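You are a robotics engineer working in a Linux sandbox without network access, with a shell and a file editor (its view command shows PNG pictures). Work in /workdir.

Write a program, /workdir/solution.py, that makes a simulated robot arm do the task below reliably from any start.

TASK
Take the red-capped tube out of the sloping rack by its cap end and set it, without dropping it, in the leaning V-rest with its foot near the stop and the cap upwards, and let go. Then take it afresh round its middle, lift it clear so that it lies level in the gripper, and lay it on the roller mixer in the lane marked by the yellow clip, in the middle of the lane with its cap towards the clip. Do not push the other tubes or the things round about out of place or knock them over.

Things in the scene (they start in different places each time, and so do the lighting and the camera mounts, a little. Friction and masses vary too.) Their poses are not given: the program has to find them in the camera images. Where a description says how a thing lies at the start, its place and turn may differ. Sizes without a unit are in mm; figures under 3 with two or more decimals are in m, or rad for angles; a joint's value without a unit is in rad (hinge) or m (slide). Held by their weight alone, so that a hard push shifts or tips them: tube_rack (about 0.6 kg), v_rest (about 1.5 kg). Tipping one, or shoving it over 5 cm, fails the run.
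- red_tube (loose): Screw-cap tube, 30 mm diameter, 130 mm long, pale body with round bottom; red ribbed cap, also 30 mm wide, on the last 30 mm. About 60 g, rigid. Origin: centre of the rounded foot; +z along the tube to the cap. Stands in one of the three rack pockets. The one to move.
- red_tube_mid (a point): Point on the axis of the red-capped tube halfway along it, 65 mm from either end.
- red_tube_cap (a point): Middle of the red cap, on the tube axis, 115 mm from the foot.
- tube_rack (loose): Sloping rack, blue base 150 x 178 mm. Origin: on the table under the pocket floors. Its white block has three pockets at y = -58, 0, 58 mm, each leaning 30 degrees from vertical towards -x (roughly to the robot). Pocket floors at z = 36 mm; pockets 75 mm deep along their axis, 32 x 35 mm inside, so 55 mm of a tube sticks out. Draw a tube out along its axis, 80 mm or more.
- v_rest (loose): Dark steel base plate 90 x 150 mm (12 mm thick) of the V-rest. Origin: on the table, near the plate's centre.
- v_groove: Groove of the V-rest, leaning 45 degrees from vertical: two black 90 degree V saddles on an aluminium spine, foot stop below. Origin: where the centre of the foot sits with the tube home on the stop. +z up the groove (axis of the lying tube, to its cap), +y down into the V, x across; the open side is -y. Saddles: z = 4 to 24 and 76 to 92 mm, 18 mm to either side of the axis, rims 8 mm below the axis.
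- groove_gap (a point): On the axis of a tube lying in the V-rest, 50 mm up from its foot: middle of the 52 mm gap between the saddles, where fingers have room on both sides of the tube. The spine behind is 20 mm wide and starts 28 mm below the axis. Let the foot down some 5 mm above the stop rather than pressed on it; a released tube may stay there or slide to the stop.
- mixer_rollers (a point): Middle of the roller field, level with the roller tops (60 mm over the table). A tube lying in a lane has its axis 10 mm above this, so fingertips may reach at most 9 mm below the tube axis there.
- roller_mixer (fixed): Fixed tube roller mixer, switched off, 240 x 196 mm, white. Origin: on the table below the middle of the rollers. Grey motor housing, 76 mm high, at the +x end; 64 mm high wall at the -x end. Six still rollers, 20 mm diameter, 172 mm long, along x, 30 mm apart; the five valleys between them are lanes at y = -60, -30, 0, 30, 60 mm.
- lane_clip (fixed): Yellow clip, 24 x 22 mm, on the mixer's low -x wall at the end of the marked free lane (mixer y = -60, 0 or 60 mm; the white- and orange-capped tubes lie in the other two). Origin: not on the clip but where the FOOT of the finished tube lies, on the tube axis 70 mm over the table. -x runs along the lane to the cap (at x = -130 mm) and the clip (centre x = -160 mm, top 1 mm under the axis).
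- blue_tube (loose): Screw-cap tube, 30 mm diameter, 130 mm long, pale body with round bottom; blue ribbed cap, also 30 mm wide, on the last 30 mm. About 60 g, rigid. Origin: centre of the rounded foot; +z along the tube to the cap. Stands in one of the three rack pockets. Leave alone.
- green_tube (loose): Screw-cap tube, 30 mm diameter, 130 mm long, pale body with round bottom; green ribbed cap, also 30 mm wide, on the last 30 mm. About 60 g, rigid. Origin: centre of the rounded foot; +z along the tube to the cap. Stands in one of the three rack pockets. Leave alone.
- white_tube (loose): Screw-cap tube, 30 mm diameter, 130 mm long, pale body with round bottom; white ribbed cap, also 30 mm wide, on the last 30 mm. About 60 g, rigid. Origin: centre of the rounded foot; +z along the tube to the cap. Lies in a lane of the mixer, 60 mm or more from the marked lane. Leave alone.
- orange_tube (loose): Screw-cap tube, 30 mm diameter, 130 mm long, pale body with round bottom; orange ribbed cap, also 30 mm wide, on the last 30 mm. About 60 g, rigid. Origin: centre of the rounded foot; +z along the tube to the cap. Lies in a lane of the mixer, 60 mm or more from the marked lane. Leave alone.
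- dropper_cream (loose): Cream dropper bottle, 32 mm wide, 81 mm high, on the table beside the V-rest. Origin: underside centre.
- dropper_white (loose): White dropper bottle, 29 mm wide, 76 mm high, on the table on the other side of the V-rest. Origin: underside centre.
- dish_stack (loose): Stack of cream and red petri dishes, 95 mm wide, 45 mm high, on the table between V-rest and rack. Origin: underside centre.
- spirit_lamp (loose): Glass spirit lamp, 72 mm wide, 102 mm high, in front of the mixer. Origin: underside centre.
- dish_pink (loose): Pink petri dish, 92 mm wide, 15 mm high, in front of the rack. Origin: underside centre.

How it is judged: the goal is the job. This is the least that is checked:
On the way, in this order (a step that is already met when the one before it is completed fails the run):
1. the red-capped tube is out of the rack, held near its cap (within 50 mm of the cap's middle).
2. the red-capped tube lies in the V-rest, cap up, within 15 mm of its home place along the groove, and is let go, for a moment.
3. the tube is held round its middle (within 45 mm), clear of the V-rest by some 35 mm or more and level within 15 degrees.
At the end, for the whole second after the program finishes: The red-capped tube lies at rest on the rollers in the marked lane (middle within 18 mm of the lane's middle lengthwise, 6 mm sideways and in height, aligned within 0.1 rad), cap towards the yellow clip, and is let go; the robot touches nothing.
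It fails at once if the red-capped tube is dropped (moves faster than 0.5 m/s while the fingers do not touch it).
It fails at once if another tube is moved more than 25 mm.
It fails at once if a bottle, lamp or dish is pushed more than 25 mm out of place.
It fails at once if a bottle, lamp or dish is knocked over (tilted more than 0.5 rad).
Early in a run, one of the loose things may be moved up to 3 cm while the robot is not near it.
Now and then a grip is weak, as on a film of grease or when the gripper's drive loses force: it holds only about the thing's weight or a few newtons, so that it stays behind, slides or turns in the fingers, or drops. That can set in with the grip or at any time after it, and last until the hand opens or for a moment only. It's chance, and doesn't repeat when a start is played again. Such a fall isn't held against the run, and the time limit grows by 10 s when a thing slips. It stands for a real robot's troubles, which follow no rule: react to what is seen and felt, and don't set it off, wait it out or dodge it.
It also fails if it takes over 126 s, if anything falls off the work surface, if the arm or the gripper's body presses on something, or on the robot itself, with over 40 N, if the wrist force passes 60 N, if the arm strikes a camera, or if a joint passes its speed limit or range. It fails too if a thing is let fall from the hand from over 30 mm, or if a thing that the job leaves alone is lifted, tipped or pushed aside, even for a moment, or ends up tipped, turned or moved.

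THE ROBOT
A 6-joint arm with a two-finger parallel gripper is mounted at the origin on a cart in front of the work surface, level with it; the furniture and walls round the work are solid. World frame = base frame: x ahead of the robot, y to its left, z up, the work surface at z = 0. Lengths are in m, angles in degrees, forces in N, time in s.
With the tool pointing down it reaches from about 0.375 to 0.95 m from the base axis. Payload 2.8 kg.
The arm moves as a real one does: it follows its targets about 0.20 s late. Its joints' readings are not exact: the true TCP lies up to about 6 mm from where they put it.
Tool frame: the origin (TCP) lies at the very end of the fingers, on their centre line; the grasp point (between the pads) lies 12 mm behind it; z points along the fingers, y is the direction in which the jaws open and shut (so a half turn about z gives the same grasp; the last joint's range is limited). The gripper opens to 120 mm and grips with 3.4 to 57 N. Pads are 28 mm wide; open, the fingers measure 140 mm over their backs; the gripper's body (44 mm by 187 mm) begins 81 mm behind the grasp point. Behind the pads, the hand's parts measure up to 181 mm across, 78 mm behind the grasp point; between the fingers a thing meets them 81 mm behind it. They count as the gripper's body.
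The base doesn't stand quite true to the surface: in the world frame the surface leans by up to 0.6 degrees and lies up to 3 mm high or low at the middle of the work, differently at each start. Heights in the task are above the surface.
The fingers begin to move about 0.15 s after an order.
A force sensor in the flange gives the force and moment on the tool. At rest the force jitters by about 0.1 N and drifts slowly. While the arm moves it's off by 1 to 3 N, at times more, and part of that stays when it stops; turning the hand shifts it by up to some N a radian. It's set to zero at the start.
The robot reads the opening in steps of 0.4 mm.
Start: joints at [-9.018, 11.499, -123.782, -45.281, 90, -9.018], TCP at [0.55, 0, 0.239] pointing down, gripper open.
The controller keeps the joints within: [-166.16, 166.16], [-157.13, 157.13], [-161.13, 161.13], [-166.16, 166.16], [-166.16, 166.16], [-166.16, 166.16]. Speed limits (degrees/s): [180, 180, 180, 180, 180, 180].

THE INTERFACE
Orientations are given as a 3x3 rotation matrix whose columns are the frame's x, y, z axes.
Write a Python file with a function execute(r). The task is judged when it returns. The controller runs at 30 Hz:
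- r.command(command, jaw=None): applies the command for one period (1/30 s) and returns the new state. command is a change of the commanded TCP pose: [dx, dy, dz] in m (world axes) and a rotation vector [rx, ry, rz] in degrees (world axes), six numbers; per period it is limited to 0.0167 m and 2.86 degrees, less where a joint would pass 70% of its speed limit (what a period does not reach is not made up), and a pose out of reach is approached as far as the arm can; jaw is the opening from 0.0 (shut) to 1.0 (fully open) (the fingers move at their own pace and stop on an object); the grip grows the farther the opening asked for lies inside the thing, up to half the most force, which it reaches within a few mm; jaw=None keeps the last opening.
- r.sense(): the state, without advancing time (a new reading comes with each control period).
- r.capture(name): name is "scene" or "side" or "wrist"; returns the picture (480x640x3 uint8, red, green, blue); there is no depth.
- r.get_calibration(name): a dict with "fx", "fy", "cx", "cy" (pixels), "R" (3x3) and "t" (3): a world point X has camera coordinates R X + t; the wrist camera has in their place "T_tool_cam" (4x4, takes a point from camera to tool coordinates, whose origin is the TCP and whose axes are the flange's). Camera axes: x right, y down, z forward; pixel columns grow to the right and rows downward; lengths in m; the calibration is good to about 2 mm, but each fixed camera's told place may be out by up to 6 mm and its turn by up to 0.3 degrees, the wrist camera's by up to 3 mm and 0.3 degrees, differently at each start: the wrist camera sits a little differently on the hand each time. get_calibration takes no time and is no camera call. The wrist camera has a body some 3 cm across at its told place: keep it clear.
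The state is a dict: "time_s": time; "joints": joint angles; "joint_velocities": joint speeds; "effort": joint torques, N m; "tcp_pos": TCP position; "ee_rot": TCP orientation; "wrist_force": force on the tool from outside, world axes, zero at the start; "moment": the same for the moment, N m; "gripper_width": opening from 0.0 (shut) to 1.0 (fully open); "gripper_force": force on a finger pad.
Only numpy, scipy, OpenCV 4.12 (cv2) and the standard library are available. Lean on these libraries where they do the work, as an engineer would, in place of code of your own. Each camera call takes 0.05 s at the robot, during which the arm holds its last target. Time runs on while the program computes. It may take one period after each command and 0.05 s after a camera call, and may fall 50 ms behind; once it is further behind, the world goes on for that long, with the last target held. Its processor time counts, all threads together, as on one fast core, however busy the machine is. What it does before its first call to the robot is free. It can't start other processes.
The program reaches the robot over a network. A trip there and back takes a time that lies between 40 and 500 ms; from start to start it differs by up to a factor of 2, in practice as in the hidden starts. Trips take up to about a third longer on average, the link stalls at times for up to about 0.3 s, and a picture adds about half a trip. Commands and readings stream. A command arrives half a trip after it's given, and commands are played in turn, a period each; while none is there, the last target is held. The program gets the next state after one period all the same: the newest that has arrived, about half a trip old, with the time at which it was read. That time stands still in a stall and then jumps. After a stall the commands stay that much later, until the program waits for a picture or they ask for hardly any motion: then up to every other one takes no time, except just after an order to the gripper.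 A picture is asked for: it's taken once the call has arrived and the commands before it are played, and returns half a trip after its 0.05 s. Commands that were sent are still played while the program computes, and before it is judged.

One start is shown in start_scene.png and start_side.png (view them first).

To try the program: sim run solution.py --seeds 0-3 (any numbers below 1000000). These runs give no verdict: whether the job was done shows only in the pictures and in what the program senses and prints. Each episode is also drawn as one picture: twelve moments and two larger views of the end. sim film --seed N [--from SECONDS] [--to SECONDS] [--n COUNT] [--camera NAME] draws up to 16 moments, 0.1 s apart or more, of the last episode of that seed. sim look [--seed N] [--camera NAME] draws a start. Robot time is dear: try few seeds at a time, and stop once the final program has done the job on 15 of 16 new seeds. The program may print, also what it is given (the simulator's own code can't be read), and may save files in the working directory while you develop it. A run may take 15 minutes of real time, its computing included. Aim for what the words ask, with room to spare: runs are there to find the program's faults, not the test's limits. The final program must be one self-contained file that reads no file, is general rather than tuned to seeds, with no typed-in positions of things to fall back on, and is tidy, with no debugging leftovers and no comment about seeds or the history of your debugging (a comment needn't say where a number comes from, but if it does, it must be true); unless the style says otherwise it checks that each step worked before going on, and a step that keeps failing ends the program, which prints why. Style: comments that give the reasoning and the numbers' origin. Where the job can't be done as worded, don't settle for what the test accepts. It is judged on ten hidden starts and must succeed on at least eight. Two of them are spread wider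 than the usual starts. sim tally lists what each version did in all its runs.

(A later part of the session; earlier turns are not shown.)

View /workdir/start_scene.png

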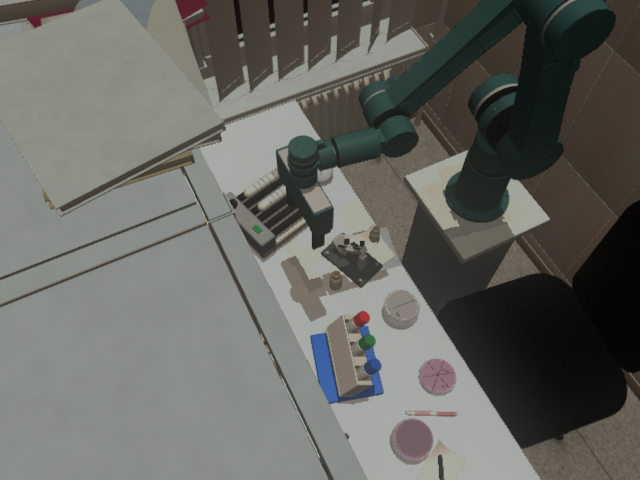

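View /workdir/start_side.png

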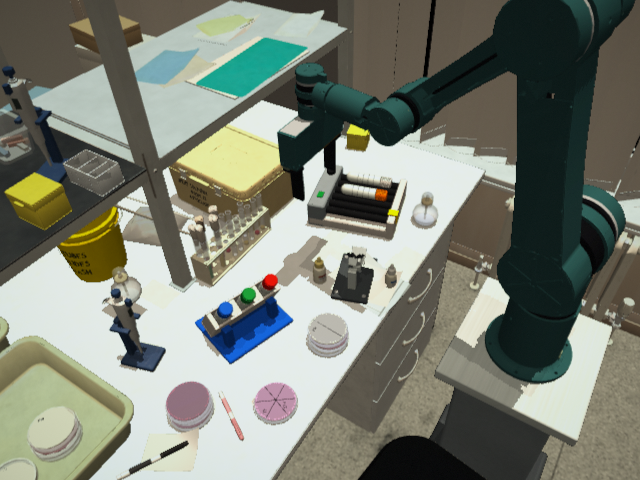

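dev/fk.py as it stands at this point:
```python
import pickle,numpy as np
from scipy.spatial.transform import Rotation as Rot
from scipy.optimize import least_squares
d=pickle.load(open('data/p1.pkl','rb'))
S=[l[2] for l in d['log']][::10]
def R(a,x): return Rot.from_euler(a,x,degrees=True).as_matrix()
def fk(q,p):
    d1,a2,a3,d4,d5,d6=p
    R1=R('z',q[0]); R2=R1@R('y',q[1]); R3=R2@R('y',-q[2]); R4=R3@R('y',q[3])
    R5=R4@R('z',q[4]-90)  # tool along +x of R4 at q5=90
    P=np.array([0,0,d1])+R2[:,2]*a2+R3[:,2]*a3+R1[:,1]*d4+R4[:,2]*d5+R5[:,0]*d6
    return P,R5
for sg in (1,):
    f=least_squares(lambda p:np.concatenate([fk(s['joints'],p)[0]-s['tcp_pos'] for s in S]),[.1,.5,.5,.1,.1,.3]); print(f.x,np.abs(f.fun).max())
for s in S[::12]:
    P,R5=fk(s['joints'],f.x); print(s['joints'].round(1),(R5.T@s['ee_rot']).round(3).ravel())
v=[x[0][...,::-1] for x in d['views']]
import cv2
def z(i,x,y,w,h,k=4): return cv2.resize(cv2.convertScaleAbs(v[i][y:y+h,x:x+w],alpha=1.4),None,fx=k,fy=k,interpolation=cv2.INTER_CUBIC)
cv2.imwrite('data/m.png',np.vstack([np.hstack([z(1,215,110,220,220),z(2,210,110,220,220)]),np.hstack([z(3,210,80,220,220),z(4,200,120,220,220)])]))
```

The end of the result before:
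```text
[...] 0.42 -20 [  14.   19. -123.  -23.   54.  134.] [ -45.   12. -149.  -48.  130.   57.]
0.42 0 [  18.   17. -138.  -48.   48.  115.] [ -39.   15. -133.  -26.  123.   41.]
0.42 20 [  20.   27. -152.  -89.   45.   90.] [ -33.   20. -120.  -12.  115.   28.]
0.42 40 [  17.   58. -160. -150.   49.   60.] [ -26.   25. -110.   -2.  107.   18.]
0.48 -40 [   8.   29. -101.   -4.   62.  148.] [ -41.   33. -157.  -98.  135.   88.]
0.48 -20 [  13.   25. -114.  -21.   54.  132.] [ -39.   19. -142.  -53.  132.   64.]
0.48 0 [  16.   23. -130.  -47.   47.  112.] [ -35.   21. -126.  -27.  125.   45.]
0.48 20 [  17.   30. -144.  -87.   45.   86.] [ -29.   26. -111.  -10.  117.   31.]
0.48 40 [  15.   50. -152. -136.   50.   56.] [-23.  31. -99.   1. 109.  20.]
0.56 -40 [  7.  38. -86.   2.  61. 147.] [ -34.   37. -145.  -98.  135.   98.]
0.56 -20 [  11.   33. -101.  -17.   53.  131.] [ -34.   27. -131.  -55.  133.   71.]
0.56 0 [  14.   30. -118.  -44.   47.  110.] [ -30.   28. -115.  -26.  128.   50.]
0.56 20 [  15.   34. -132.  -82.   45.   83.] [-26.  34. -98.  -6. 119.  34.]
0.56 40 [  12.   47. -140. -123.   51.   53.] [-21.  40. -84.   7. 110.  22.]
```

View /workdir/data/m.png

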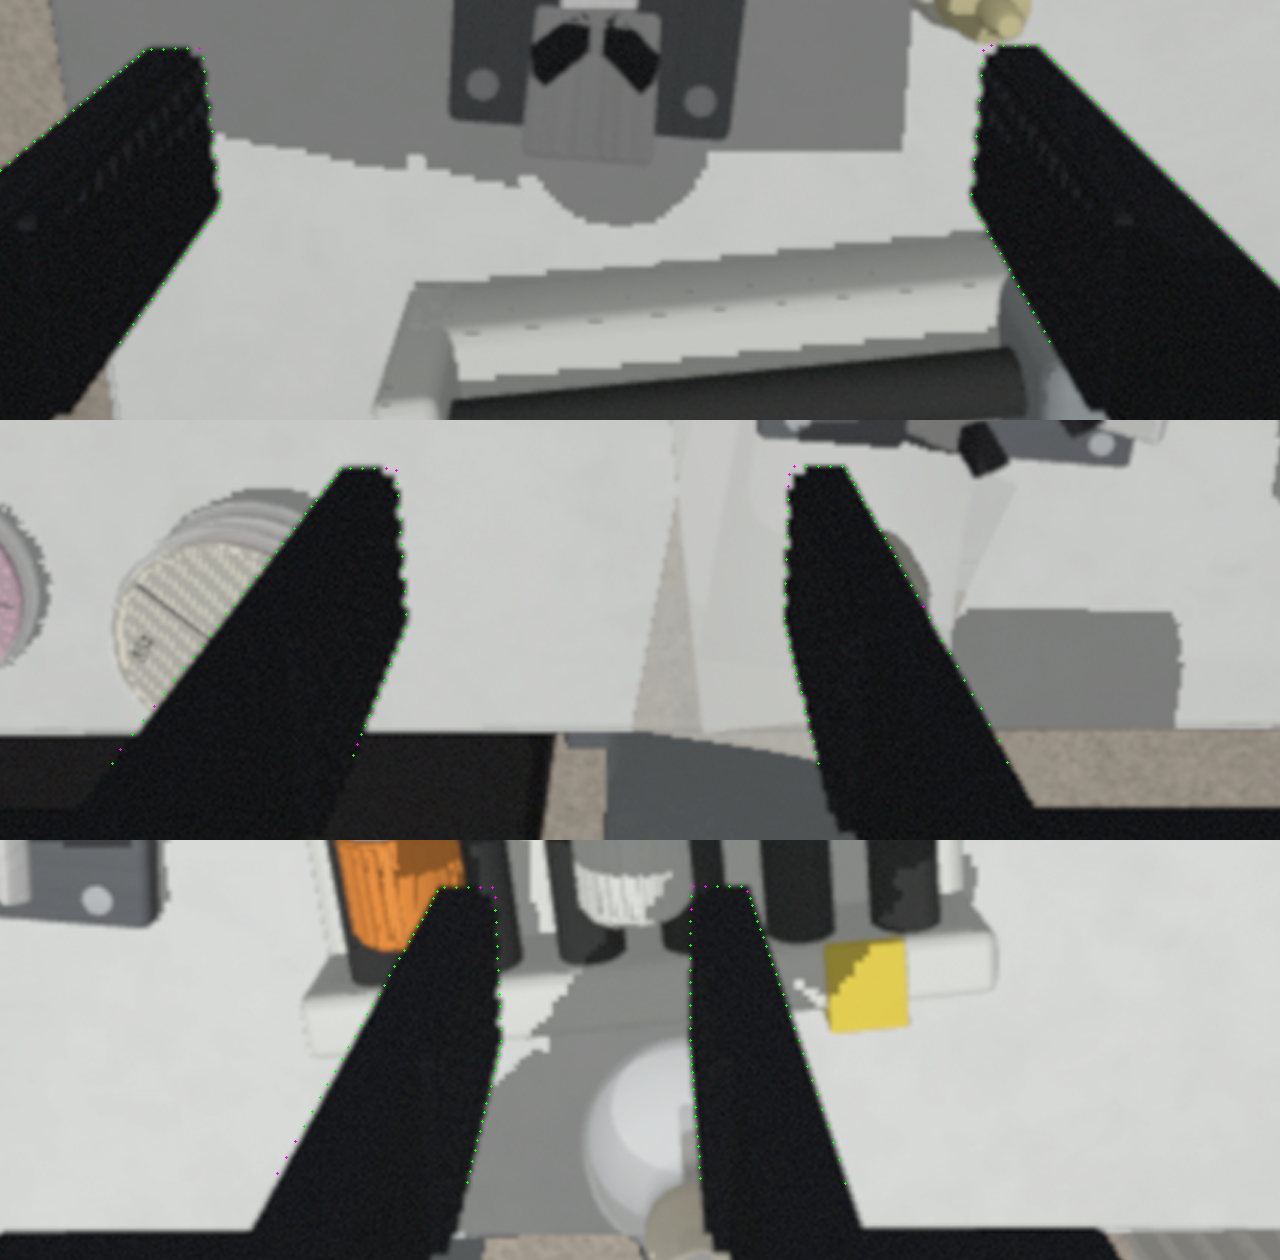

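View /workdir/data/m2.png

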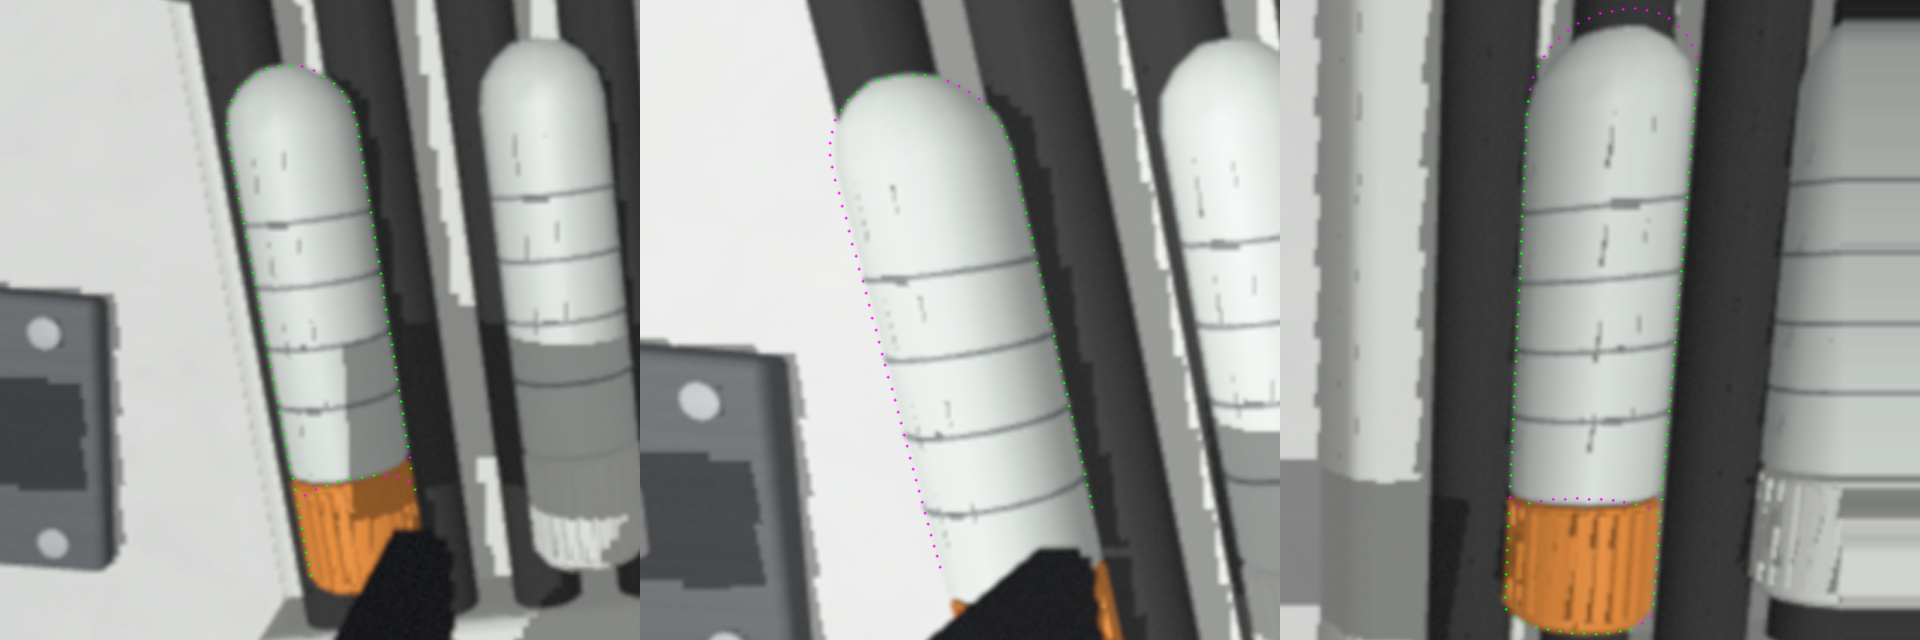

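```bash
cd /workdir; cat > solution.py <<'E'
"""Move the red-capped tube from the sloping rack, by way of the V-rest, to the roller mixer.

Seeing.  Each thing is a few convex solids.  It is found roughly by laying its colour pattern
over the pictures, then exactly by fitting its outline to the edges in a wrist picture.  The
arm's readings are out by some millimetres, and differently in every pose, so the last look at
a thing is taken from close by, with the hand already turned as it will be for the work.

Handling.  The jaws always shut across the tube's level direction.  The tube's pose in the hand
is measured, not assumed, so a tube that has slid or turned is still set down properly.  A step
that fails raises Setback; the tube is then looked for and the job goes on from where it lies.

Poses are 4x4 matrices in metres.  Shapes are in millimetres, from the task text unless they are
marked "measured", which means fitted to wrist pictures taken from several sides.
"""
import itertools

import cv2
import numpy as np
from scipy.optimize import least_squares
from scipy.spatial.transform import Rotation

MM = 0.001
RATE = 30  # control periods per second


class Setback(Exception):
    """A step did not work, but the job may still be done."""


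class GiveUp(Exception):
    """There is no safe way to go on."""


# ---------------------------------------------------------------------------- poses

def turn(axis, degrees):
    T = np.eye(4)
    T[:3, :3] = Rotation.from_euler(axis, degrees, degrees=True).as_matrix()
    return T


def shift(x=0.0, y=0.0, z=0.0):
    """Translation, given in millimetres."""
    T = np.eye(4)
    T[:3, 3] = x * MM, y * MM, z * MM
    return T


def nudge(step):
    """Pose change from six numbers: a shift in millimetres, a rotation vector in degrees."""
    T = shift(*step[:3])
    T[:3, :3] = cv2.Rodrigues(np.radians(step[3:]))[0]
    return T


def apply(T, points):
    return points @ T[:3, :3].T + T[:3, 3]


def inverse(T):
    return np.linalg.inv(T)


def rotation_between(A, B):
    """Rotation vector (degrees, world axes) that turns pose A into pose B."""
    return Rotation.from_matrix(B[:3, :3] @ A[:3, :3].T).as_rotvec(degrees=True)


def on_axis(tube, z):
    """The point z millimetres up the tube from its foot."""
    return tube[:3, 3] + z * MM * tube[:3, 2]


def angle_between(a, b):
    return np.degrees(np.arccos(np.clip(a @ b, -1, 1)))


def leaning(degrees):
    """Frame of a tube leaning from upright towards +x: z to the cap, x level, y its underside."""
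    return turn("y", degrees) @ turn("z", -90)


def grasp(z, beyond, pitch):
    """Tool pose in the tube's frame, with the TCP `beyond` mm past the axis point at height z.

    Pitch 0 takes the tube square on from above, pitch 90 end-on from the cap.  The camera is
    then on the foot side, or on the upper side: that keeps the last joint within its range
    at the rack, the V-rest and the mixer alike.
    """
    return shift(z=z) @ turn("x", -90 - pitch) @ turn("z", 90) @ shift(z=beyond)


DOWN = turn("x", 180)  # tool pointing down, camera on the far side


# ---------------------------------------------------------------------------- shapes

def box(xs, ys, zs):
    return np.array(list(itertools.product(xs, ys, zs)), float) * MM


def rings(*radius_and_z):
    """Solid of revolution about z."""
    a = np.radians(np.arange(0, 360, 15))
    return np.vstack([np.c_[r * np.cos(a), r * np.sin(a), np.full(len(a), z)]
                      for r, z in radius_and_z]) * MM


def patch(xs, ys, z):
    """Points 4 mm apart over a level rectangle."""
    return box(np.arange(xs[0], xs[1] + 1, 4), np.arange(ys[0], ys[1] + 1, 4), (z,))


# A shape is a list of (corner points, colour against the surroundings), nearest the camera
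# first.  A solid with no colour only hides what comes after it.
# A pattern is a list of (level points, colour, weight) for the rough search.

CAP = rings((14.8, 102), (14.8, 128.5), (13.3, 130))  # measured: a white collar takes up 2 mm
BODY = rings(*[(15 * np.sin(a), 15 - 15 * np.cos(a)) for a in np.radians(range(15, 91, 15))],
             (15, 102))
CAP_MIDDLE, TUBE_MIDDLE = 115, 65


def tube_shape(tube, view):
    parts = [(CAP, "red"), (BODY, "any")]
    return parts if apply(inverse(tube), view.eye)[2] > 102 * MM else parts[::-1]


def finger_shape(opening):
    """The two fingers in the tool frame (measured: they taper to 8.6 mm at the tips)."""
    half = opening / 2
    return [(np.vstack([box((-13.4, 13.4), (s * (half + 0.2), s * (half + 8.6)), (0,)),
                        box((-12.6, 12.6), (s * (half + 0.2), s * (half + 11.8)), (-70,))]),
             "black") for s in (1, -1)]


# Rack.  The origin is under the tubes' feet.  They lie on the pockets' lower walls, which puts
# the feet 1 mm under the floors' centres.  The base's offset and thickness are measured.
POCKETS = [shift(0, y, 35) @ turn("z", 180) @ leaning(30) for y in (-58, 0, 58)]
RACK_BLOCK = apply(POCKETS[1], box((-84, 84), (-28, 24), (-9, 77)))
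RACK_BASE = box((-91.3, 58.7), (-89, 89), (1, 5.3))
RACK_PATTERN = [
    (np.vstack([patch((-87, -63), (-84, 84), 5), patch((30, 54), (-84, 84), 5)]), "blue", 1.0),
    (np.vstack([patch((-111, -99), (-84, 84), 5), patch((66, 78), (-84, 84), 5)]
               + [patch((-87, 54), ys, 5) for ys in ((-108, -96), (96, 108))]), "blue", -1.0),
    (np.vstack([patch((-66, -50), (y - 8, y + 8), 137) for y in (-58, 0, 58)]), "cap", 1.0)]


def rack_shape(red_pocket):
    return ([(apply(P, CAP), "red" if P is red_pocket else None) for P in POCKETS]
            + [(apply(P, BODY), None) for P in POCKETS]
            + [(RACK_BLOCK, None), (RACK_BASE, "blue")])


# V-rest.  The origin is under the plate's centre and the groove rises towards +x.  The groove's
# place, the saddles' cross-section, the stop and the four screw heads are measured.
GROOVE = shift(-50.9, 0, 54.3) @ leaning(45)
SADDLE_SECTION = ((2.0, 19.2), (13.2, 8.0), (16.7, 11.6), (9.9, 18.4))
REST_SHAPE = (
    [(apply(GROOVE, np.array([(s * x, y, z) for x, y in SADDLE_SECTION for z in zs]) * MM), "black")
     for zs in ((76, 92), (4, 24)) for s in (1, -1)]
    + [(apply(GROOVE, box((-18, 18), (-12, 36), (-8, 0))), None),
       (apply(GROOVE, box((-10, 10), (20, 40), (-8, 94))), None)]
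    + [(apply(shift(x, y), rings((4.85, 14.3))), "light") for x in (-60, 60) for y in (-34, 34)]
    + [(box((-74.6, 74.6), (-44.6, 44.6), (1.8, 11)), "dark")])
REST_PATTERN = [
    (np.vstack([patch((-70, 70), ys, 12) for ys in ((-41, -25), (25, 41))]
               + [patch(xs, (-20, 20), 12) for xs in ((-70, -62), (62, 70))]), "dark", 1.0),
    (np.vstack([patch((-70, 70), ys, 12) for ys in ((-62, -50), (50, 62))]
               + [patch(xs, (-40, 40), 12) for xs in ((-92, -80), (80, 92))]), "dark", -1.0)]

# Mixer.  The green switch on the housing is measured; it fixes the place along the lanes
# when the tube in the hand hides the clip.
LANES = (-60, 0, 60)
ROLLER = apply(turn("y", 90), rings((9.85, -90), (9.85, 90)))
MIXER_PATTERN = [
    (np.vstack([patch((-82, 82), (y - 4, y + 4), 55) for y in range(-75, 76, 30)]), "dark", 1.0),
    (np.vstack([patch((-82, 82), ys, 55) for ys in ((-112, -96), (96, 112))]), "dark", -0.5),
    (patch((107, 115), (42, 58), 79), "green", 0.5),
    (np.vstack([patch((-103, -87), (y - 8, y + 8), 69) for y in LANES]), "yellow", 1.5)]


def mixer_shape(lane):
    return ([(box((-107, -83), (lane - 11, lane + 11), (64, 69)), "yellow"),
             (box((103.4, 118.6), (38.2, 61.2), (76, 78.7)), "green")]
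            + [(box((-72, 72), (y - 14, y + 14), (62, 80)), None) for y in LANES if y != lane]
            + [(box((86, 134), (-98, 98), (0, 76)), None),
               (box((-106, -86), (-98, 98), (0, 64)), None)]
            + [(apply(shift(0, y, 50), ROLLER), "black") for y in range(-75, 76, 30)])


def in_lane(lane):
    """Pose of the finished tube in the mixer's frame."""
    return shift(TUBE_MIDDLE, lane, 70) @ turn("z", 180) @ leaning(90)


# ---------------------------------------------------------------------------- seeing

# OpenCV hue (0-180) and half-width.  Red is kept narrow to leave out the orange cap, and the
# least saturation leaves out the pink dishes and the cream bottle.
HUES = {"red": (0, 6), "yellow": (24, 6), "green": (65, 20), "blue": (108, 12)}
LEAST_SATURATION = 140


class View:
    """A picture with its camera; `pose` takes points from the camera to the working frame."""

    def __init__(self, image, lens, pose):
        self.image, self.lens = image, lens
        self.rgb = image.astype(np.float32)
        self.focal = np.array([lens["fx"], lens["fy"]])
        self.centre = np.array([lens["cx"], lens["cy"]])
        self.pose, self.to_camera, self.eye = pose, inverse(pose), pose[:3, 3]
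        self.hidden = np.zeros(image.shape[:2], np.uint8)

    def project(self, points):
        c = apply(self.to_camera, points)
        return c[..., :2] / np.maximum(c[..., 2:], 0.01) * self.focal + self.centre

    def ray(self, pixel):
        d = self.pose[:3, :3] @ np.r_[(pixel - self.centre) / self.focal, 1]
        return d / np.linalg.norm(d)

    def hide(self, points, margin=3):
        blot(self.hidden, self.project(points), margin)

    def mask(self, colour):
        """1 where the picture has the colour, 0 elsewhere and where it is hidden."""
        if colour == "cap":  # the blue cap can't be told from the rack's base
            return self.mask("red") + self.mask("green")
        hue, saturation, value = cv2.split(cv2.cvtColor(self.image, cv2.COLOR_RGB2HSV))
        if colour == "dark":
            # The lit table sets the scale: shadows keep over half its light, the plate under 0.45.
            m = (value < 0.48 * np.percentile(value[::8, ::8], 90)) & (saturation < 100)
        else:
            middle, width = HUES[colour]
            off = np.abs((hue.astype(int) - middle + 90) % 180 - 90)
            m = (off <= width) & (saturation > LEAST_SATURATION) & (value > 35)
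        return (m & (self.hidden == 0)).astype(np.float32)

    def red_spots(self):
        """Rays to the red patches and the distances at which they would be the cap."""
        _, _, stats, centres = cv2.connectedComponentsWithStats(self.mask("red").astype(np.uint8))
        areas = stats[1:, cv2.CC_STAT_AREA]
        return [(self.ray(centres[1 + i]), 30 * MM * self.focal[0] / np.sqrt(areas[i]))
                for i in np.argsort(-areas) if areas[i] >= 25]


def blot(mask, pixels, margin):
    hull = cv2.convexHull(pixels.clip(-4000, 4000).round().astype(np.int32))
    cv2.fillConvexPoly(mask, hull, 1)
    cv2.polylines(mask, [hull], True, 1, margin)


def sample(image, pixels):
    return cv2.remap(image, pixels.astype(np.float32), None, cv2.INTER_LINEAR)


def search(views, pattern, xs, ys, yaws):
    """The upright pose, within the given ranges, at which the pattern suits the pictures best.

    Each layer of the pattern is correlated with the pictures as projected onto its own height.
    """
    cell, half = 4 * MM, 36  # 36 cells hold the largest pattern at any turn
    gx, gy = (np.arange(lo - half * cell, hi + half * cell, cell) for lo, hi in (xs, ys))
    X, Y = np.meshgrid(gx, gy, indexing="ij")
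    maps = []
    for points, colour, _ in pattern:
        plane = np.dstack([X, Y, np.full_like(X, points[0, 2])])
        maps.append(sum(sample(v.mask(colour), v.project(plane)) for v in views))
    best = (-np.inf, None)
    for yaw in np.arange(yaws[0], yaws[1] + 1, 3):
        score = 0
        for (points, _, weight), layer in zip(pattern, maps):
            cells = (apply(turn("z", yaw), points)[:, :2] / cell).round().astype(int) + half
            kernel = np.zeros((2 * half + 1,) * 2, np.float32)
            np.add.at(kernel, tuple(cells.T), weight / len(points))
            score = score + cv2.matchTemplate(layer, kernel, cv2.TM_CCORR)
        _, top, _, (j, i) = cv2.minMaxLoc(score)
        if top > best[0]:
            best = top, shift(gx[i + half] / MM, gy[j + half] / MM) @ turn("z", yaw)
    return best[1]


def search_near(view, pattern, pose):
    """Search round an earlier pose: a loose thing may since have been moved by 3 cm."""
    x, y = pose[:2, 3]
    yaw = np.degrees(np.arctan2(pose[1, 0], pose[0, 0]))
    reach = 50 * MM
    return search([view], pattern, (x - reach, x + reach), (y - reach, y + reach),
                  (yaw - 21, yaw + 21))


def outline(view, shape, pose):
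    """Yield per solid its colour and its visible outline: points, pixels, outward normals."""
    hidden = view.hidden.copy()
    for points, colour in shape:
        pixels = view.project(apply(pose, points))
        if colour:
            hull = cv2.convexHull(pixels.astype(np.float32), returnPoints=False)[:, 0]
            loop = np.r_[hull, hull[0]]
            sides = np.diff(pixels[loop], axis=0)
            lengths = np.linalg.norm(sides, axis=1) + 1e-9
            starts = np.r_[0, np.cumsum(lengths)]
            along = np.arange(2, min(starts[-1], 4000), 4.0)
            k = np.searchsorted(starts, along) - 1
            share = ((along - starts[k]) / lengths[k])[:, None]
            spots = (1 - share) * points[loop[k]] + share * points[loop[k + 1]]
            at = view.project(apply(pose, spots))
            normals = np.c_[sides[k, 1], -sides[k, 0]] / lengths[k, None]
            seen = ((at > 4) & (at < np.array(hidden.shape[::-1]) - 5)).all(1)
            seen[seen] = hidden[tuple(at[seen].round().astype(int).T[::-1])] == 0
            if seen.any():
                yield colour, spots[seen], at[seen], normals[seen]
        blot(hidden, pixels, 3)


def find_edges(view, colour, pixels, normals, reach):
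    """Look along each normal for the colour's edge: (found, distance to it in pixels)."""
    s = np.arange(-reach - 1.5, reach + 1.6, 0.5)
    r, g, b = cv2.split(sample(view.rgb, pixels[:, None] + s[:, None] * normals[:, None]))
    grey = (r + g + b) / 3
    level = {"red": r - (g + b) / 2, "green": g - (r + b) / 2, "blue": b - r,
             "yellow": (r + g) / 2 - b, "dark": -grey, "black": -grey}.get(colour, grey)
    step = level[:, :-4] - level[:, 4:]
    least, plenty = 0.07, 0.25  # contrast relative to the brightness, so the same in shadow
    if colour == "any":  # the pale tube may be lighter or darker than what is behind it
        step, least, plenty = np.abs(step), 0.02, 0.08
    contrast = step / (grey[:, :-4] + grey[:, 4:] + 20)
    if colour == "black":  # leaves out the edges of shadows, whose dark side is only grey
        contrast *= np.clip((90 - grey[:, :-4]) / 40, 0, 1)
    before, here, after = step[:, :-2], step[:, 1:-1], step[:, 2:]
    contrast, s = contrast[:, 1:-1], s[3:-3]
    merit = (((here >= before) & (here > after) & (contrast > least))
             * np.minimum(contrast, plenty) * np.exp(-(s / reach) ** 2))
    best = np.arange(len(pixels)), merit.argmax(1)
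    bend = np.maximum(2 * here - before - after, 1e-6)
    return merit[best] > 0, s[best[1]] + 0.25 * ((after - before) / bend)[best]


def support(view, shape, pose, within=1.0):
    """Share of the visible outline that lies on an edge; a scrap of outline counts for little."""
    hits = total = 0
    for colour, _, pixels, normals in outline(view, shape, pose):
        found, distance = find_edges(view, colour, pixels, normals, within + 1)
        hits += np.sum(found & (np.abs(distance) < within))
        total += len(found)
    return hits / max(total, 40)


def fit(views, shape, start, leeway, reaches=(10, 6, 4, 2)):
    """Fit a shape's outline to the pictures' edges, and return its pose and support.

    `leeway` says how readily the pose may leave `start` along and about each of its own axes
    (mm, degrees).  The edge search narrows from round to round, and a Cauchy weight lets go
    of edges that belong to something else.
    """
    leeway, u = np.array(leeway, float), np.zeros(6)
    for reach in reaches:
        edges = []
        for view in views:
            rows = []
            for colour, spots, pixels, normals in outline(view, shape, start @ nudge(u * leeway)):
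                found, distance = find_edges(view, colour, pixels, normals, reach)
                targets = (pixels * normals).sum(1) + distance
                rows.append((spots[found], normals[found], targets[found]))
            if rows:
                edges.append((view, *map(np.concatenate, zip(*rows))))
        if not edges:
            return start, 0.0

        def misfit(u):
            pose = start @ nudge(u * leeway)
            e = np.concatenate([(view.project(apply(pose, spots)) * normals).sum(1) - targets
                                for view, spots, normals, targets in edges])
            scale = reach / 4
            return np.r_[np.sign(e) * scale * np.sqrt(np.log1p((e / scale) ** 2)), u]

        u = least_squares(misfit, u, ftol=1e-3, max_nfev=12).x
    pose = start @ nudge(u * leeway)
    return pose, np.mean([support(view, shape, pose) for view in views])


# ---------------------------------------------------------------------------- the arm

JOINT_LIMITS = np.array([166.16, 157.13, 161.13, 166.16, 166.16, 166.16])
JOINT_SPEED = 95  # degrees/s; the controller would cut a command short at 126
FULL_OPENING = 120


def joint_angles(tool):
    """Joint angles for a tool pose, NaN if out of reach.  Links fitted to the arm's readings."""
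    base, upper, fore, aside, wrist, hand = 0.32986, 0.41934, 0.36902, 0.08623, 0.19995, 0.24006
    centre = tool[:3, 3] - hand * tool[:3, 2]
    with np.errstate(invalid="ignore"):
        q1 = np.arctan2(centre[1], centre[0]) - np.arcsin(aside / np.hypot(*centre[:2]))
        plane = cv2.Rodrigues(np.array([0, 0, q1]))[0]
        axis, centre = tool[:3, 2] @ plane, centre @ plane
        pitch, swing = np.arctan2(-axis[2], axis[0]), np.arcsin(axis[1])
        x, z = centre[0] - wrist * np.sin(pitch), centre[2] - base - wrist * np.cos(pitch)
        elbow = np.arccos((x * x + z * z - upper ** 2 - fore ** 2) / (2 * upper * fore))
        q2 = np.arctan2(x, z) - np.arctan2(fore * np.sin(elbow), upper + fore * np.cos(elbow))
    up = plane @ [np.sin(pitch), 0, np.cos(pitch)]
    q6 = np.arctan2(up @ tool[:3, 1], up @ tool[:3, 0])
    return np.degrees([q1, q2, -elbow, pitch - q2 - elbow, swing + np.pi / 2, q6])


def reachable(*tools):
    return all((np.abs(joint_angles(T)) < JOINT_LIMITS - 2).all() for T in tools)


def blend(A, B, share):
    """The pose part of the way along the straight move from A to B."""
    T = nudge(np.r_[0, 0, 0, share * rotation_between(A, B)]) @ A
    T[:3, 3] = A[:3, 3] + share * (B[:3, 3] - A[:3, 3])
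    return T


class Arm:
    """Straight moves of the tool, watched by the force sensor and the gripper's opening."""

    def __init__(self, robot):
        self.robot = robot
        self.state = robot.sense()
        self.target = self.pose()  # the controller takes changes only, so its target is kept here
        self.opening = FULL_OPENING
        self.holding = False

    def pose(self):
        T = np.eye(4)
        T[:3, :3], T[:3, 3] = self.state["ee_rot"], self.state["tcp_pos"]
        return T

    def width(self):
        return self.state["gripper_width"] * FULL_OPENING

    def force(self):
        return np.array(self.state["wrist_force"])

    def step(self, target=None):
        target = self.target if target is None else target
        change = np.r_[target[:3, 3] - self.target[:3, 3], rotation_between(self.target, target)]
        self.state = self.robot.command(change, self.opening / FULL_OPENING)
        self.target = target
        if self.holding and self.width() < 24:
            self.holding = False
            raise Setback("the tube slipped out of the fingers")

    def path(self, goal):
        """Joint angles along the straight move to the goal, or None if the joints can't do it."""
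        q = np.array([joint_angles(blend(self.target, goal, s)) for s in np.linspace(0, 1, 13)])
        smooth = np.abs(np.diff(q, axis=0)).max() < 90
        return q if smooth and (np.abs(q[1:]) < JOINT_LIMITS - 0.5).all() else None

    def move(self, goal, speed=0.25, guard=20.0):
        """Move with a smooth start and stop; on a push of over `guard` N, back off."""
        q = self.path(goal)
        if q is None:
            raise Setback("a pose is out of the arm's reach")
        start, unloaded = self.target, self.force()
        distance = np.linalg.norm(goal[:3, 3] - start[:3, 3])
        angle = np.linalg.norm(rotation_between(start, goal))
        # The cosine profile peaks at pi/2 times its mean speed; the root holds it to 1 m/s^2.
        seconds = np.pi / 2 * max(distance / speed, angle / 70, np.sqrt(2 * distance),
                                  12 * np.abs(np.diff(q, axis=0)).max() / JOINT_SPEED, 0.1)
        for s in np.linspace(0, np.pi, int(seconds * RATE) + 2)[1:]:
            self.step(blend(start, goal, (1 - np.cos(s)) / 2))
            if np.linalg.norm(self.force() - unloaded) > guard:
                self.back_off(start)
                raise Setback("the hand met something on its way")

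    def back_off(self, start):
        """Take the target back to 10 mm short of where the hand was stopped."""
        stuck, here = self.target, self.pose()
        way = np.linalg.norm(here[:3, 3] - start[:3, 3])
        goal = blend(here, start, min(1, 10 * MM / max(way, MM)))
        periods = 3 + int(max(np.linalg.norm(goal[:3, 3] - stuck[:3, 3]) / 0.012,
                              np.linalg.norm(rotation_between(stuck, goal)) / 2.3))
        for s in np.linspace(0, 1, periods + 1)[1:]:
            self.step(blend(stuck, goal, s))
        self.settle()

    def settle(self):
        """Wait until fresh readings show the arm at rest at its target, however slow the link."""
        calm = 0
        for _ in range(2 * RATE):
            read_at = self.state["time_s"]
            self.step()
            if self.state["time_s"] > read_at:
                here = self.pose()
                arrived = (np.linalg.norm(here[:3, 3] - self.target[:3, 3]) < 2.5 * MM
                           and np.linalg.norm(rotation_between(here, self.target)) < 0.6)
                still = np.abs(self.state["joint_velocities"]).max() < 0.6
                calm = calm + 1 if arrived and still else 0
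                if calm == 3:
                    return

    def go(self, goal, **limits):
        self.move(goal, **limits)
        self.settle()

    def set_jaws(self, opening):
        """Open or shut the jaws, and wait until they have got there or stopped on something."""
        first, recent = self.width(), []
        for self.opening in np.linspace(first, opening, int(abs(opening - first) / 2) + 2)[1:]:
            self.step()
        for _ in range(2 * RATE):
            read_at = self.state["time_s"]
            self.step()
            if self.state["time_s"] > read_at:
                recent.append(self.width())
            stopped = len(recent) > 5 and np.ptp(recent[-5:]) < 0.5
            if stopped and (abs(self.width() - opening) < 1 or abs(self.width() - first) > 3):
                return

    def creep(self, direction, distance):
        """Advance until the hand feels a support; say whether it did within `distance` mm.

        At 3 mm/s the arm's lag and the slowest link let it go on for about 2 mm, and that much
        is taken back.  A slow arm's force reading wanders by about 1 N, so 2.5 N is a touch.
        """
        readings = []
        for _ in range(5):
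            self.step()
            readings.append(self.force())
        unloaded, start, first = np.mean(readings, 0), self.target, self.pose()
        for travel in np.arange(0.1, distance + 2, 0.1):
            self.step(shift(*direction * min(travel, distance)) @ start)
            readings.append(self.force())
            if (unloaded - np.mean(readings[-3:], 0)) @ direction > 2.5:
                made = (self.pose()[:3, 3] - first[:3, 3]) @ direction / MM
                self.step(shift(*direction * made) @ start)
                return True
        return False


# ---------------------------------------------------------------------------- the job

# Cap grip: the pads cover the whole cap, and the fingertips stay 8 mm or more off the upper
# saddle.  Middle grip: as near the tube's balance as the 28 mm pads fit between the saddles,
# the tips 7 mm past the axis where the rollers allow 9.
CAP_GRIP = grasp(112, 12, 90)
MIDDLE_GRIP = grasp(59, 7, 0)
NARROW = 46  # 8 mm a side round the tube, and 10 mm from the fingers' backs to the next tube
SQUEEZE = 18  # far enough inside the tube for full force, and for its loss to show
STANDING = (5, 5, 5, 0.1, 0.1, 3)  # leeway of a thing standing on the table
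GOOD_FIT = 0.6  # support; true fits reach about 0.9 and false ones about 0.3
TRAVEL_HEIGHT = 0.21  # for the TCP: the tallest things, the tubes in the rack, end at 0.155
WORKSPACE = (0.36, 0.76), (-0.55, 0.55)  # the table within the arm's reach, short of the shelves
MOST_SETBACKS = 5


class Job:
    def __init__(self, robot):
        self.robot, self.arm = robot, Arm(robot)
        self.lens = robot.get_calibration("wrist")
        self.mount = np.array(self.lens["T_tool_cam"])
        self.rack = self.rest = self.mixer = self.lane = None
        self.held = None  # the tube's pose in the tool frame
        self.rested = False  # whether the tube has been seen lying free in the V-rest

    # ---- pictures

    def fixed_views(self):
        views = []
        for name in ("side", "scene"):
            lens, to_camera = self.robot.get_calibration(name), np.eye(4)
            to_camera[:3, :3], to_camera[:3, 3] = lens["R"], lens["t"]
            views.append(View(self.robot.capture(name), lens, inverse(to_camera)))
        return views

    def look(self):
        """A wrist picture in the world frame, with the hand masked out.  The arm is at rest."""
        image = self.robot.capture("wrist")
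        self.arm.step()
        tool = self.arm.pose()
        view = View(image, self.lens, tool @ self.mount)
        view.hidden[415:] = 1  # the gripper's body
        for points, _ in finger_shape(self.arm.width()):
            view.hide(apply(tool, points), 9)
            view.hide(apply(tool, box((-16, 16), points[0, 1] / MM * np.array([1, 9]), (-84, -70))))
        return view

    def calibrate(self, views):
        """Correct the wrist camera's place by the fingers, whose place in the tool is known."""
        own = [View(view.image, self.lens, self.mount) for view in views]
        for view in own:
            view.hidden[370:] = 1
        offset, quality = fit(own, finger_shape(FULL_OPENING), np.eye(4), (3, 3, 3, 0, 0, 0.1))
        if quality < GOOD_FIT:
            raise GiveUp("the fingers are not where the wrist camera should see them")
        self.mount = inverse(offset) @ self.mount

    def locate(self, name, view, shape, start):
        pose, quality = fit([view], shape, start, STANDING)
        if quality < GOOD_FIT:
            raise Setback(f"the {name} was not recognised (support {quality:.2f})")
        return pose

    def check_held(self, view):
        """Measure the tube's pose in the hand; return how far it slid (mm) and turned (degrees)."""
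        own = View(view.image, self.lens, self.mount)
        own.hidden[415:] = 1
        leeway = (0.5, 3, 3, 2, 0.3, 0)  # the pads leave it free only in their own plane

        def fitted(start):
            return fit([own], tube_shape(start, own), start, leeway, (6, 4, 2))

        held, quality = fitted(self.held)
        if quality < 0.8:
            for ray, distance in own.red_spots()[:1]:
                guesses = []
                for scale, pitch in itertools.product(np.arange(0.7, 1.15, 0.05), range(0, 360, 5)):
                    x, _, z = (own.eye + ray * distance * scale) / MM
                    guess = shift(x, 0, z) @ inverse(grasp(CAP_MIDDLE, 0, pitch))
                    _, off, along = apply(inverse(guess), np.array([0, 0, -10 * MM])) / MM
                    if abs(off) < 20 and 0 < along < 140:  # it must still be between the pads
                        guesses.append(guess)
                guesses.sort(key=lambda T: -support(own, tube_shape(T, own), T, 3))
                held, quality = max([(held, quality)] + [fitted(T) for T in guesses[:4]],
                                    key=lambda result: result[1])
        if quality < 0.5:
            raise Setback("the tube is not to be seen in the hand")
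        slid = np.linalg.norm(on_axis(held, CAP_MIDDLE) - on_axis(self.held, CAP_MIDDLE)) / MM
        turned = angle_between(held[:3, 2], self.held[:3, 2])
        self.held = held
        view.hide(apply(view.pose @ inverse(self.mount) @ held, np.vstack([CAP, BODY])), 9)
        return slid, turned

    # ---- moves

    def travel(self, goal):
        """Go to a pose by way of a height that clears everything, the tube in the hand too."""
        arm = self.arm
        for end in (arm.target, goal):
            lowest = end[2, 3]
            if arm.holding:
                lowest = min(lowest, apply(end @ self.held, np.vstack([CAP, BODY]))[:, 2].min())
            rise = max(TRAVEL_HEIGHT - end[2, 3], TRAVEL_HEIGHT - 35 * MM - lowest)
            above = shift(z=max(rise, 0) / MM) @ end
            if arm.path(above) is None:  # the short way round would overwind the last joint
                arm.move(shift(*above[:3, 3] / MM) @ DOWN)
            if not np.allclose(above, arm.target, atol=1e-4):
                arm.move(above)
        if rise > 0:
            arm.move(goal)
        arm.settle()

    def grip(self, tube, grip):
        """Advance the last stretch, shut the jaws and check that the tube is between them."""
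        arm = self.arm
        arm.go(tube @ grip, speed=0.06, guard=7)
        arm.set_jaws(SQUEEZE)
        if not 27 < arm.width() < 34:
            raise Setback(f"the jaws shut to {arm.width():.0f} mm, not on the 30 mm tube")
        arm.holding, self.held = True, inverse(grip)

    def release(self):
        self.arm.holding = False
        self.arm.set_jaws(NARROW)

    def lower(self, seat):
        """Set the tube into its seat: by sight to 2 mm short of it, then by touch."""
        self.arm.go(seat @ shift(y=-2) @ inverse(self.held), speed=0.05, guard=8)
        if not self.arm.creep(seat[:3, 1], 7):
            print("no touch felt; the tube is at its seat by sight")
        self.release()

    # ---- steps

    def survey(self):
        """Find the three stations roughly, then look closely at the mixer, which never moves."""
        self.arm.settle()
        first = self.look()
        views = self.fixed_views() + [first]
        # The rack leans, and the mixer's clip end points, towards the robot; the V-rest lies
        # across.  Each is searched for a sixth of a turn either way.
        self.rack = search(views, RACK_PATTERN, *WORKSPACE, (-60, 60))
        self.mixer = search(views, MIXER_PATTERN, *WORKSPACE, (-60, 60))
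        for view in views:  # the rollers are as dark as the V-rest's plate
            view.hide(apply(self.mixer, box((-106, 134), (-98, 98), (40, 76))))
        self.rest = search(views, REST_PATTERN, *WORKSPACE, (30, 150))

        self.travel(self.mixer @ shift(-35, 0, 190) @ DOWN)
        view = self.look()
        self.calibrate([first, view])
        view = self.look()
        rough = search_near(view, MIXER_PATTERN, self.mixer)
        yellow = view.mask("yellow")
        self.lane = max(LANES, key=lambda y: sample(yellow, view.project(
            apply(rough, patch((-107, -83), (y - 10, y + 10), 69)))[None]).sum())
        self.mixer = self.locate("mixer", view, mixer_shape(self.lane), rough)

    def take_from_rack(self):
        arm = self.arm
        self.travel(self.rack @ POCKETS[1] @ CAP_GRIP @ shift(z=-110))
        view = self.look()
        rough = search_near(view, RACK_PATTERN, self.rack)
        red = view.mask("red")
        pocket = max(POCKETS, key=lambda P: sample(red, view.project(
            apply(rough @ P, rings((6, 125))))[None]).sum())
        self.rack = self.locate("rack", view, rack_shape(pocket), rough)

        arm.opening = NARROW
        arm.go(self.rack @ pocket @ CAP_GRIP @ shift(z=-65))
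        view = self.look()
        self.rack = self.locate("rack", view, rack_shape(pocket), self.rack)
        # The tube has play in its pocket, so the cap itself has the last word.
        tube, quality = fit([view], [(CAP, "red")], self.rack @ pocket, (2, 1, 0.2, 0, 0, 0), (5, 2))
        if quality < GOOD_FIT:
            raise Setback("the red cap is not in its pocket")
        arm.move(tube @ CAP_GRIP @ shift(z=-40))
        self.grip(tube, CAP_GRIP)

        # The first check comes while the pocket can still take the tube back.
        arm.go(tube @ shift(z=45) @ CAP_GRIP, speed=0.08, guard=12)
        slid, _ = self.check_held(self.look())
        if slid > 8:
            arm.go(tube @ shift(z=3) @ inverse(self.held), speed=0.05, guard=8)
            raise Setback(f"the tube slid {slid:.0f} mm in the fingers")
        arm.move(tube @ shift(z=105) @ CAP_GRIP, speed=0.12, guard=12)

    def set_in_rest(self):
        arm = self.arm

        def seat():
            return self.rest @ GROOVE @ shift(z=5)

        # From 60 mm to the side, the tube in the hand does not hide the saddles.
        self.travel(shift(z=110) @ seat() @ shift(x=-60) @ inverse(self.held))
        view = self.look()
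        self.check_held(view)
        self.rest = self.locate("V-rest", view, REST_SHAPE,
                                search_near(view, REST_PATTERN, self.rest))
        arm.move(shift(z=70) @ seat() @ inverse(self.held))
        arm.go(seat() @ shift(y=-15, z=8) @ inverse(self.held), speed=0.12, guard=10)
        view = self.look()
        self.check_held(view)
        self.rest = self.locate("V-rest", view, REST_SHAPE, self.rest)
        self.lower(seat())
        arm.move(arm.target @ shift(z=-50), speed=0.12)
        arm.move(seat() @ shift(y=-60, z=150) @ grasp(0, 0, 55))

    def take_from_rest(self):
        arm = self.arm
        arm.go(self.rest @ GROOVE @ MIDDLE_GRIP @ shift(z=-55))
        view = self.look()
        bare = View(view.image, self.lens, view.pose)
        bare.hidden[415:] = 1
        view.hide(apply(self.rest @ GROOVE, rings((15, 0), (15, 140))), 9)
        self.rest = self.locate("V-rest", view, REST_SHAPE, self.rest)
        home = self.rest @ GROOVE
        tube, quality = fit([bare], tube_shape(home, bare), home @ shift(z=3),
                            (0.5, 0.1, 5, 0, 0, 0))
        up_the_groove = apply(inverse(home), tube[:3, 3])[2] / MM
        if quality < 0.5 or abs(up_the_groove) > 12:
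            raise Setback("the tube is not lying in the V-rest")
        self.rested = True
        self.grip(tube, shift(z=-up_the_groove) @ MIDDLE_GRIP)
        # Out of the saddles and away from the stop, then a check while it is still over them.
        arm.go(shift(z=30) @ arm.target @ shift(z=-5), speed=0.08, guard=12)
        self.check_held(self.look())

    def lay_on_mixer(self):
        arm = self.arm

        def seat():
            return self.mixer @ in_lane(self.lane)

        self.travel(shift(z=45) @ seat() @ inverse(self.held))
        view = self.look()
        self.check_held(view)
        self.mixer = self.locate("mixer", view, mixer_shape(self.lane), self.mixer)
        arm.move(shift(z=25) @ seat() @ inverse(self.held))
        self.lower(seat())
        arm.move(shift(z=40) @ arm.target, speed=0.1)
        arm.opening = FULL_OPENING
        arm.go(shift(z=110) @ seat() @ grasp(90, 0, 0))

        view = self.look()
        tube, quality = fit([view], tube_shape(seat(), view), seat(), (3, 1, 6, 0.3, 2, 0))
        across, down, along = apply(inverse(seat()), on_axis(tube, TUBE_MIDDLE)) / MM
        if quality < 0.5 or abs(across) > 4 or abs(along - TUBE_MIDDLE) > 12:
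            raise Setback("the tube is not lying in its lane")
        print(f"done: the tube lies {along - TUBE_MIDDLE:+.1f} mm along and {across:+.1f} mm "
              "across from the middle of the marked lane")

    def run(self):
        self.survey()
        self.take_from_rack()
        self.set_in_rest()
        self.take_from_rest()
        self.lay_on_mixer()


def execute(r):
    try:
        Job(r).run()
    except (GiveUp, Setback) as reason:
        print(f"stopped: {reason}")
E
cat > dev/hook.py <<'E'

# ---- development logging
import pickle as _pk, time as _tm, traceback as _tb
np.set_printoptions(precision=1, suppress=True, linewidth=160)
_L = dict(states=[], pics=[], fits=[], marks=[])
class _Proxy:
    def __init__(s, r): s.r = r
    def sense(s): return s.r.sense()
    def get_calibration(s, n): return s.r.get_calibration(n)
    def command(s, c, jaw=None):
        st = s.r.command(c, jaw); _L['states'].append((np.array(c), jaw, st)); return st
    def capture(s, n):
        im = s.r.capture(n); _L['pics'].append((n, im, s.r.sense())); return im
_now = lambda: _L['states'][-1][2]['time_s'] if _L['states'] else 0
_fit = fit
def fit(views, shape, start, leeway, *a):
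    t = _tm.process_time(); pose, q = _fit(views, shape, start, leeway, *a); D = inverse(start) @ pose
    _L['fits'].append(dict(t=_now(), views=[(v.image, v.pose, np.packbits(v.hidden)) for v in views], shape=shape, start=start, pose=pose, q=q, leeway=leeway))
    if VERBOSE: print('  %5.1f fit n=%d q=%.2f' % (_now(), len(shape), q), 'at', pose[:3, 3] / MM, 'd', D[:3, 3] / MM, rotation_between(np.eye(4), D), 'cpu %.2f' % (_tm.process_time() - t))
    return pose, q
_creep = Arm.creep
def _c(s, d, n):
    a = s.target; i = len(_L['states']); ok = _creep(s, d, n); _L['marks'].append((i, len(_L['states']), d))
    print('  %5.1f creep' % _now(), ok, 'made %.1f' % ((s.target - a)[:3, 3] @ d / MM)); return ok
Arm.creep = _c
_execute = execute
def execute(r):
    try: _execute(_Proxy(r))
    except Exception: print(_tb.format_exc())
    _L['cal'] = {n: r.get_calibration(n) for n in ('wrist', 'side', 'scene')}
    key = '%06d' % int(abs(_L['cal']['scene']['t'][0]) * 1e6)
    print('  key', key); _pk.dump(_L, open('/workdir/data/run_%s.pkl' % key, 'wb'))
E
cat > dev/go.sh <<'E'
#!/bin/bash
cd /workdir; (cat solution.py; echo "VERBOSE=${V:-1}"; cat dev/hook.py; cat ${X:-/dev/null}) > dev/logged.py; sim run dev/logged.py --seeds $1
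E
chmod +x dev/go.sh
cat > dev/off1.py <<'E'
import sys; sys.path.insert(0,'.')
from solution import *
import pickle,glob,time
np.set_printoptions(precision=3,suppress=True)
d=pickle.load(open('data/p1.pkl','rb')); s=d['views'][5][1]; T=np.eye(4); T[:3,:3]=s['ee_rot']; T[:3,3]=s['tcp_pos']
print(joint_angles(T),s['joints']); print(CAP_GRIP,MIDDLE_GRIP,GROOVE,in_lane(0)@MIDDLE_GRIP,POCKETS[1]@CAP_GRIP,sep='\n')
p=pickle.load(open(glob.glob('data/p0_*')[0],'rb'))
class R:
    def sense(s): return p['s']
    def get_calibration(s,n): return p[n+'_cal']
    def capture(s,n): return p[n]
    def command(s,*a): return p['s']
j=Job(R()); V=j.fixed_views()+[j.look()]; m=j.mount.copy(); j.calibrate(V[2:]); print((j.mount-m)[:3,3]*1000)
for P,y in((RACK_PATTERN,(-60,60)),(MIXER_PATTERN,(-60,60)),(REST_PATTERN,(30,150))):
    t=time.process_time(); T=search(V,P,*WORKSPACE,y); print(T[:3,3],np.degrees(np.arctan2(T[1,0],T[0,0])),time.process_time()-t)
E
python3 dev/off1.py
```

```text
[  16.09    19.564 -128.272  -42.344   47.218   67.797] [  16.09    19.564 -128.272  -42.344   47.218  -67.797]
[[ 0.  -1.   0.   0. ]
 [-1.  -0.   0.   0. ]
 [-0.  -0.  -1.   0.1]
 [ 0.   0.   0.   1. ]]
[[ 0.    -1.     0.     0.   ]
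 [ 0.     0.     1.     0.007]
 [-1.    -0.     0.     0.059]
 [ 0.     0.     0.     1.   ]]
[[ 0.     0.707  0.707 -0.051]
 [-1.     0.     0.     0.   ]
 [-0.    -0.707  0.707  0.054]
 [ 0.     0.     0.     1.   ]]
[[ 1.     0.    -0.     0.006]
 [ 0.    -1.    -0.     0.   ]
 [-0.     0.    -1.     0.063]
 [ 0.     0.     0.     1.   ]]
[[ 0.866  0.     0.5   -0.05 ]
 [ 0.    -1.    -0.     0.   ]
 [ 0.5    0.    -0.866  0.122]
 [ 0.     0.     0.     1.   ]]
[0.366 0.219 3.736]
[0.608 0.278 0.   ] -33.0 0.37674692199999993
[ 0.524 -0.242  0.   ] 6.000000000000001 0.37740242099999977
[ 0.48  -0.026  0.   ] 84.0 0.17094769900000006
```

```bash
cd /workdir; sed -i 's/q6 = np.arctan2(up @ tool\[:3, 1\]/q6 = np.arctan2(-up @ tool[:3, 1]/' solution.py; python3 dev/off1.py | head -1; time dev/go.sh 0-1
```

```text
[  16.09    19.564 -128.272  -42.344   47.218  -67.797] [  16.09    19.564 -128.272  -42.344   47.218  -67.797]
seed 0: ran (25.19 s, 0.67 s of it while the program computed)
  peaks (forces smoothed over 0.04 s; joint_speed as a share of its limit): {'wrist_N': 2.39, 'joint_speed': 0.28}
  printed:
        4.3 fit n=2 q=0.94 at [-0.4 -0.2 -3.8] d [-0.4 -0.2 -3.8] [ 0.   0.  -0.1] cpu 0.08
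        4.6 fit n=12 q=0.96 at [ 525.5 -248.9   -5.1] d [-0.6 -0.9 -5.1] [ 0.1  0.  -0.2] cpu 0.05
        9.5 fit n=8 q=0.96 at [616.6 271.2  -5. ] d [-0.8 -1.4 -5. ] [ 0.1 -0.  -1.3] cpu 0.05
       11.4 fit n=8 q=0.95 at [615.5 272.2  -3.2] d [-1.5  0.3  1.7] [ 0.1  0.  -0. ] cpu 0.05
       11.4 fit n=1 q=0.96 at [585.2 222.5  31.6] d [-0.1 -0.  -0. ] [ 0. -0. -0.] cpu 0.02
       16.0 fit n=2 q=0.81 at [-2.9 -0.1 98.2] d [0.1 2.9 1.8] [ 1.1 -0.   0. ] cpu 0.04
       20.5 fit n=2 q=0.89 at [-2.9  0.1 98.2] d [-0.2  0.  -0. ] [0.1 0.1 0. ] cpu 0.03
       20.5 fit n=11 q=0.78 at [484.  -31.9  -4.4] d [ 8.1  2.  -4.4] [ 0.  -0.  -5.1] cpu 0.05
       23.4 fit n=2 q=0.51 at [-12.9   0.1 101.8] d [ 0.   9.8 -3.7] [4. 0. 0.] cpu 0.05
       23.4 fit n=2 q=0.69 at [  15.7    0.4 -136.9] d [-0.4  4.2  1.1] [ 2.2  0.1 -0. ] cpu 0.03
       23.4 fit n=2 q=0.70 at [  20.5   -0.2 -138.9] d [ 0.2 -1.3 -1.5] [-0.8 -0.2 -0. ] cpu 0.03
       23.4 fit n=2 q=0.65 at [  24.9   -0.5 -141.6] d [ 0.5 -0.1  2.4] [ 0.5 -0.2  0. ] cpu 0.05
       23.4 fit n=2 q=0.62 at [  33.9   -0.3 -142.6] d [ 0.3 -1.4 -0.5] [-0.7 -0.1  0. ] cpu 0.08
       23.4 fit n=11 q=0.78 at [483.4 -31.2  -2.3] d [0.7 0.7 2.1] [ 0.  -0.  -0.1] cpu 0.07
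    stopped: a pose is out of the arm's reach
      key 417260
seed 1: ran (27.75 s, 0.92 s of it while the program computed)
  peaks (forces smoothed over 0.04 s; joint_speed as a share of its limit): {'wrist_N': 1.38, 'joint_speed': 0.5}
  printed:
        6.2 fit n=2 q=0.91 at [ 0.  -3.1 -3.4] d [ 0.  -3.1 -3.4] [ 0.  0. -0.] cpu 0.08
        6.8 fit n=12 q=0.75 at [ 523.8 -213.2   -6.4] d [ 1.9 -1.  -6.4] [-0.   0.1 -1.6] cpu 0.07
       12.4 fit n=8 q=0.94 at [576.2 237.4  -9.4] d [-1.6  1.6 -9.4] [-0.   0.1  1. ] cpu 0.04
       15.5 fit n=8 q=0.97 at [576.  237.3  -8.2] d [-0.2  0.   1.1] [-0.   0.2  0.1] cpu 0.04
       15.5 fit n=1 q=0.93 at [576.5 237.5  27. ] d [ 0.  -0.4  0. ] [-0.  0.  0.] cpu 0.02
       23.3 fit n=2 q=0.69 at [ -1.   -0.1 101.3] d [ 0.1  1.  -1.3] [-0.7  0.1  0. ] cpu 0.04
       23.3 fit n=2 q=0.73 at [  -4.4   -0.6 -130.9] d [ 0.6 -3.5  4.4] [-0.9  0.   0. ] cpu 0.04
       23.3 fit n=2 q=0.62 at [ -10.7   -0.2 -124.2] d [ 0.2 -6.1  4.5] [-2.7  0.2  0. ] cpu 0.04
       23.3 fit n=2 q=0.70 at [ -13.3   -0.3 -122.9] d [0.3 0.9 5.4] [1.2 0.1 0. ] cpu 0.04
       23.3 fit n=2 q=0.54 at [  34.8   -0.1 -144.1] d [ 0.1 -1.3  1. ] [-1.  -0.2 -0. ] cpu 0.04
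    stopped: a pose is out of the arm's reach
      key 458609
seed 0 drawn, picture: /workdir/pics/film_4_0.png
seed 1 drawn, picture: /workdir/pics/film_4_1.png
2 run

real	1m13.188s
user	0m0.070s
sys	0m0.022s
```

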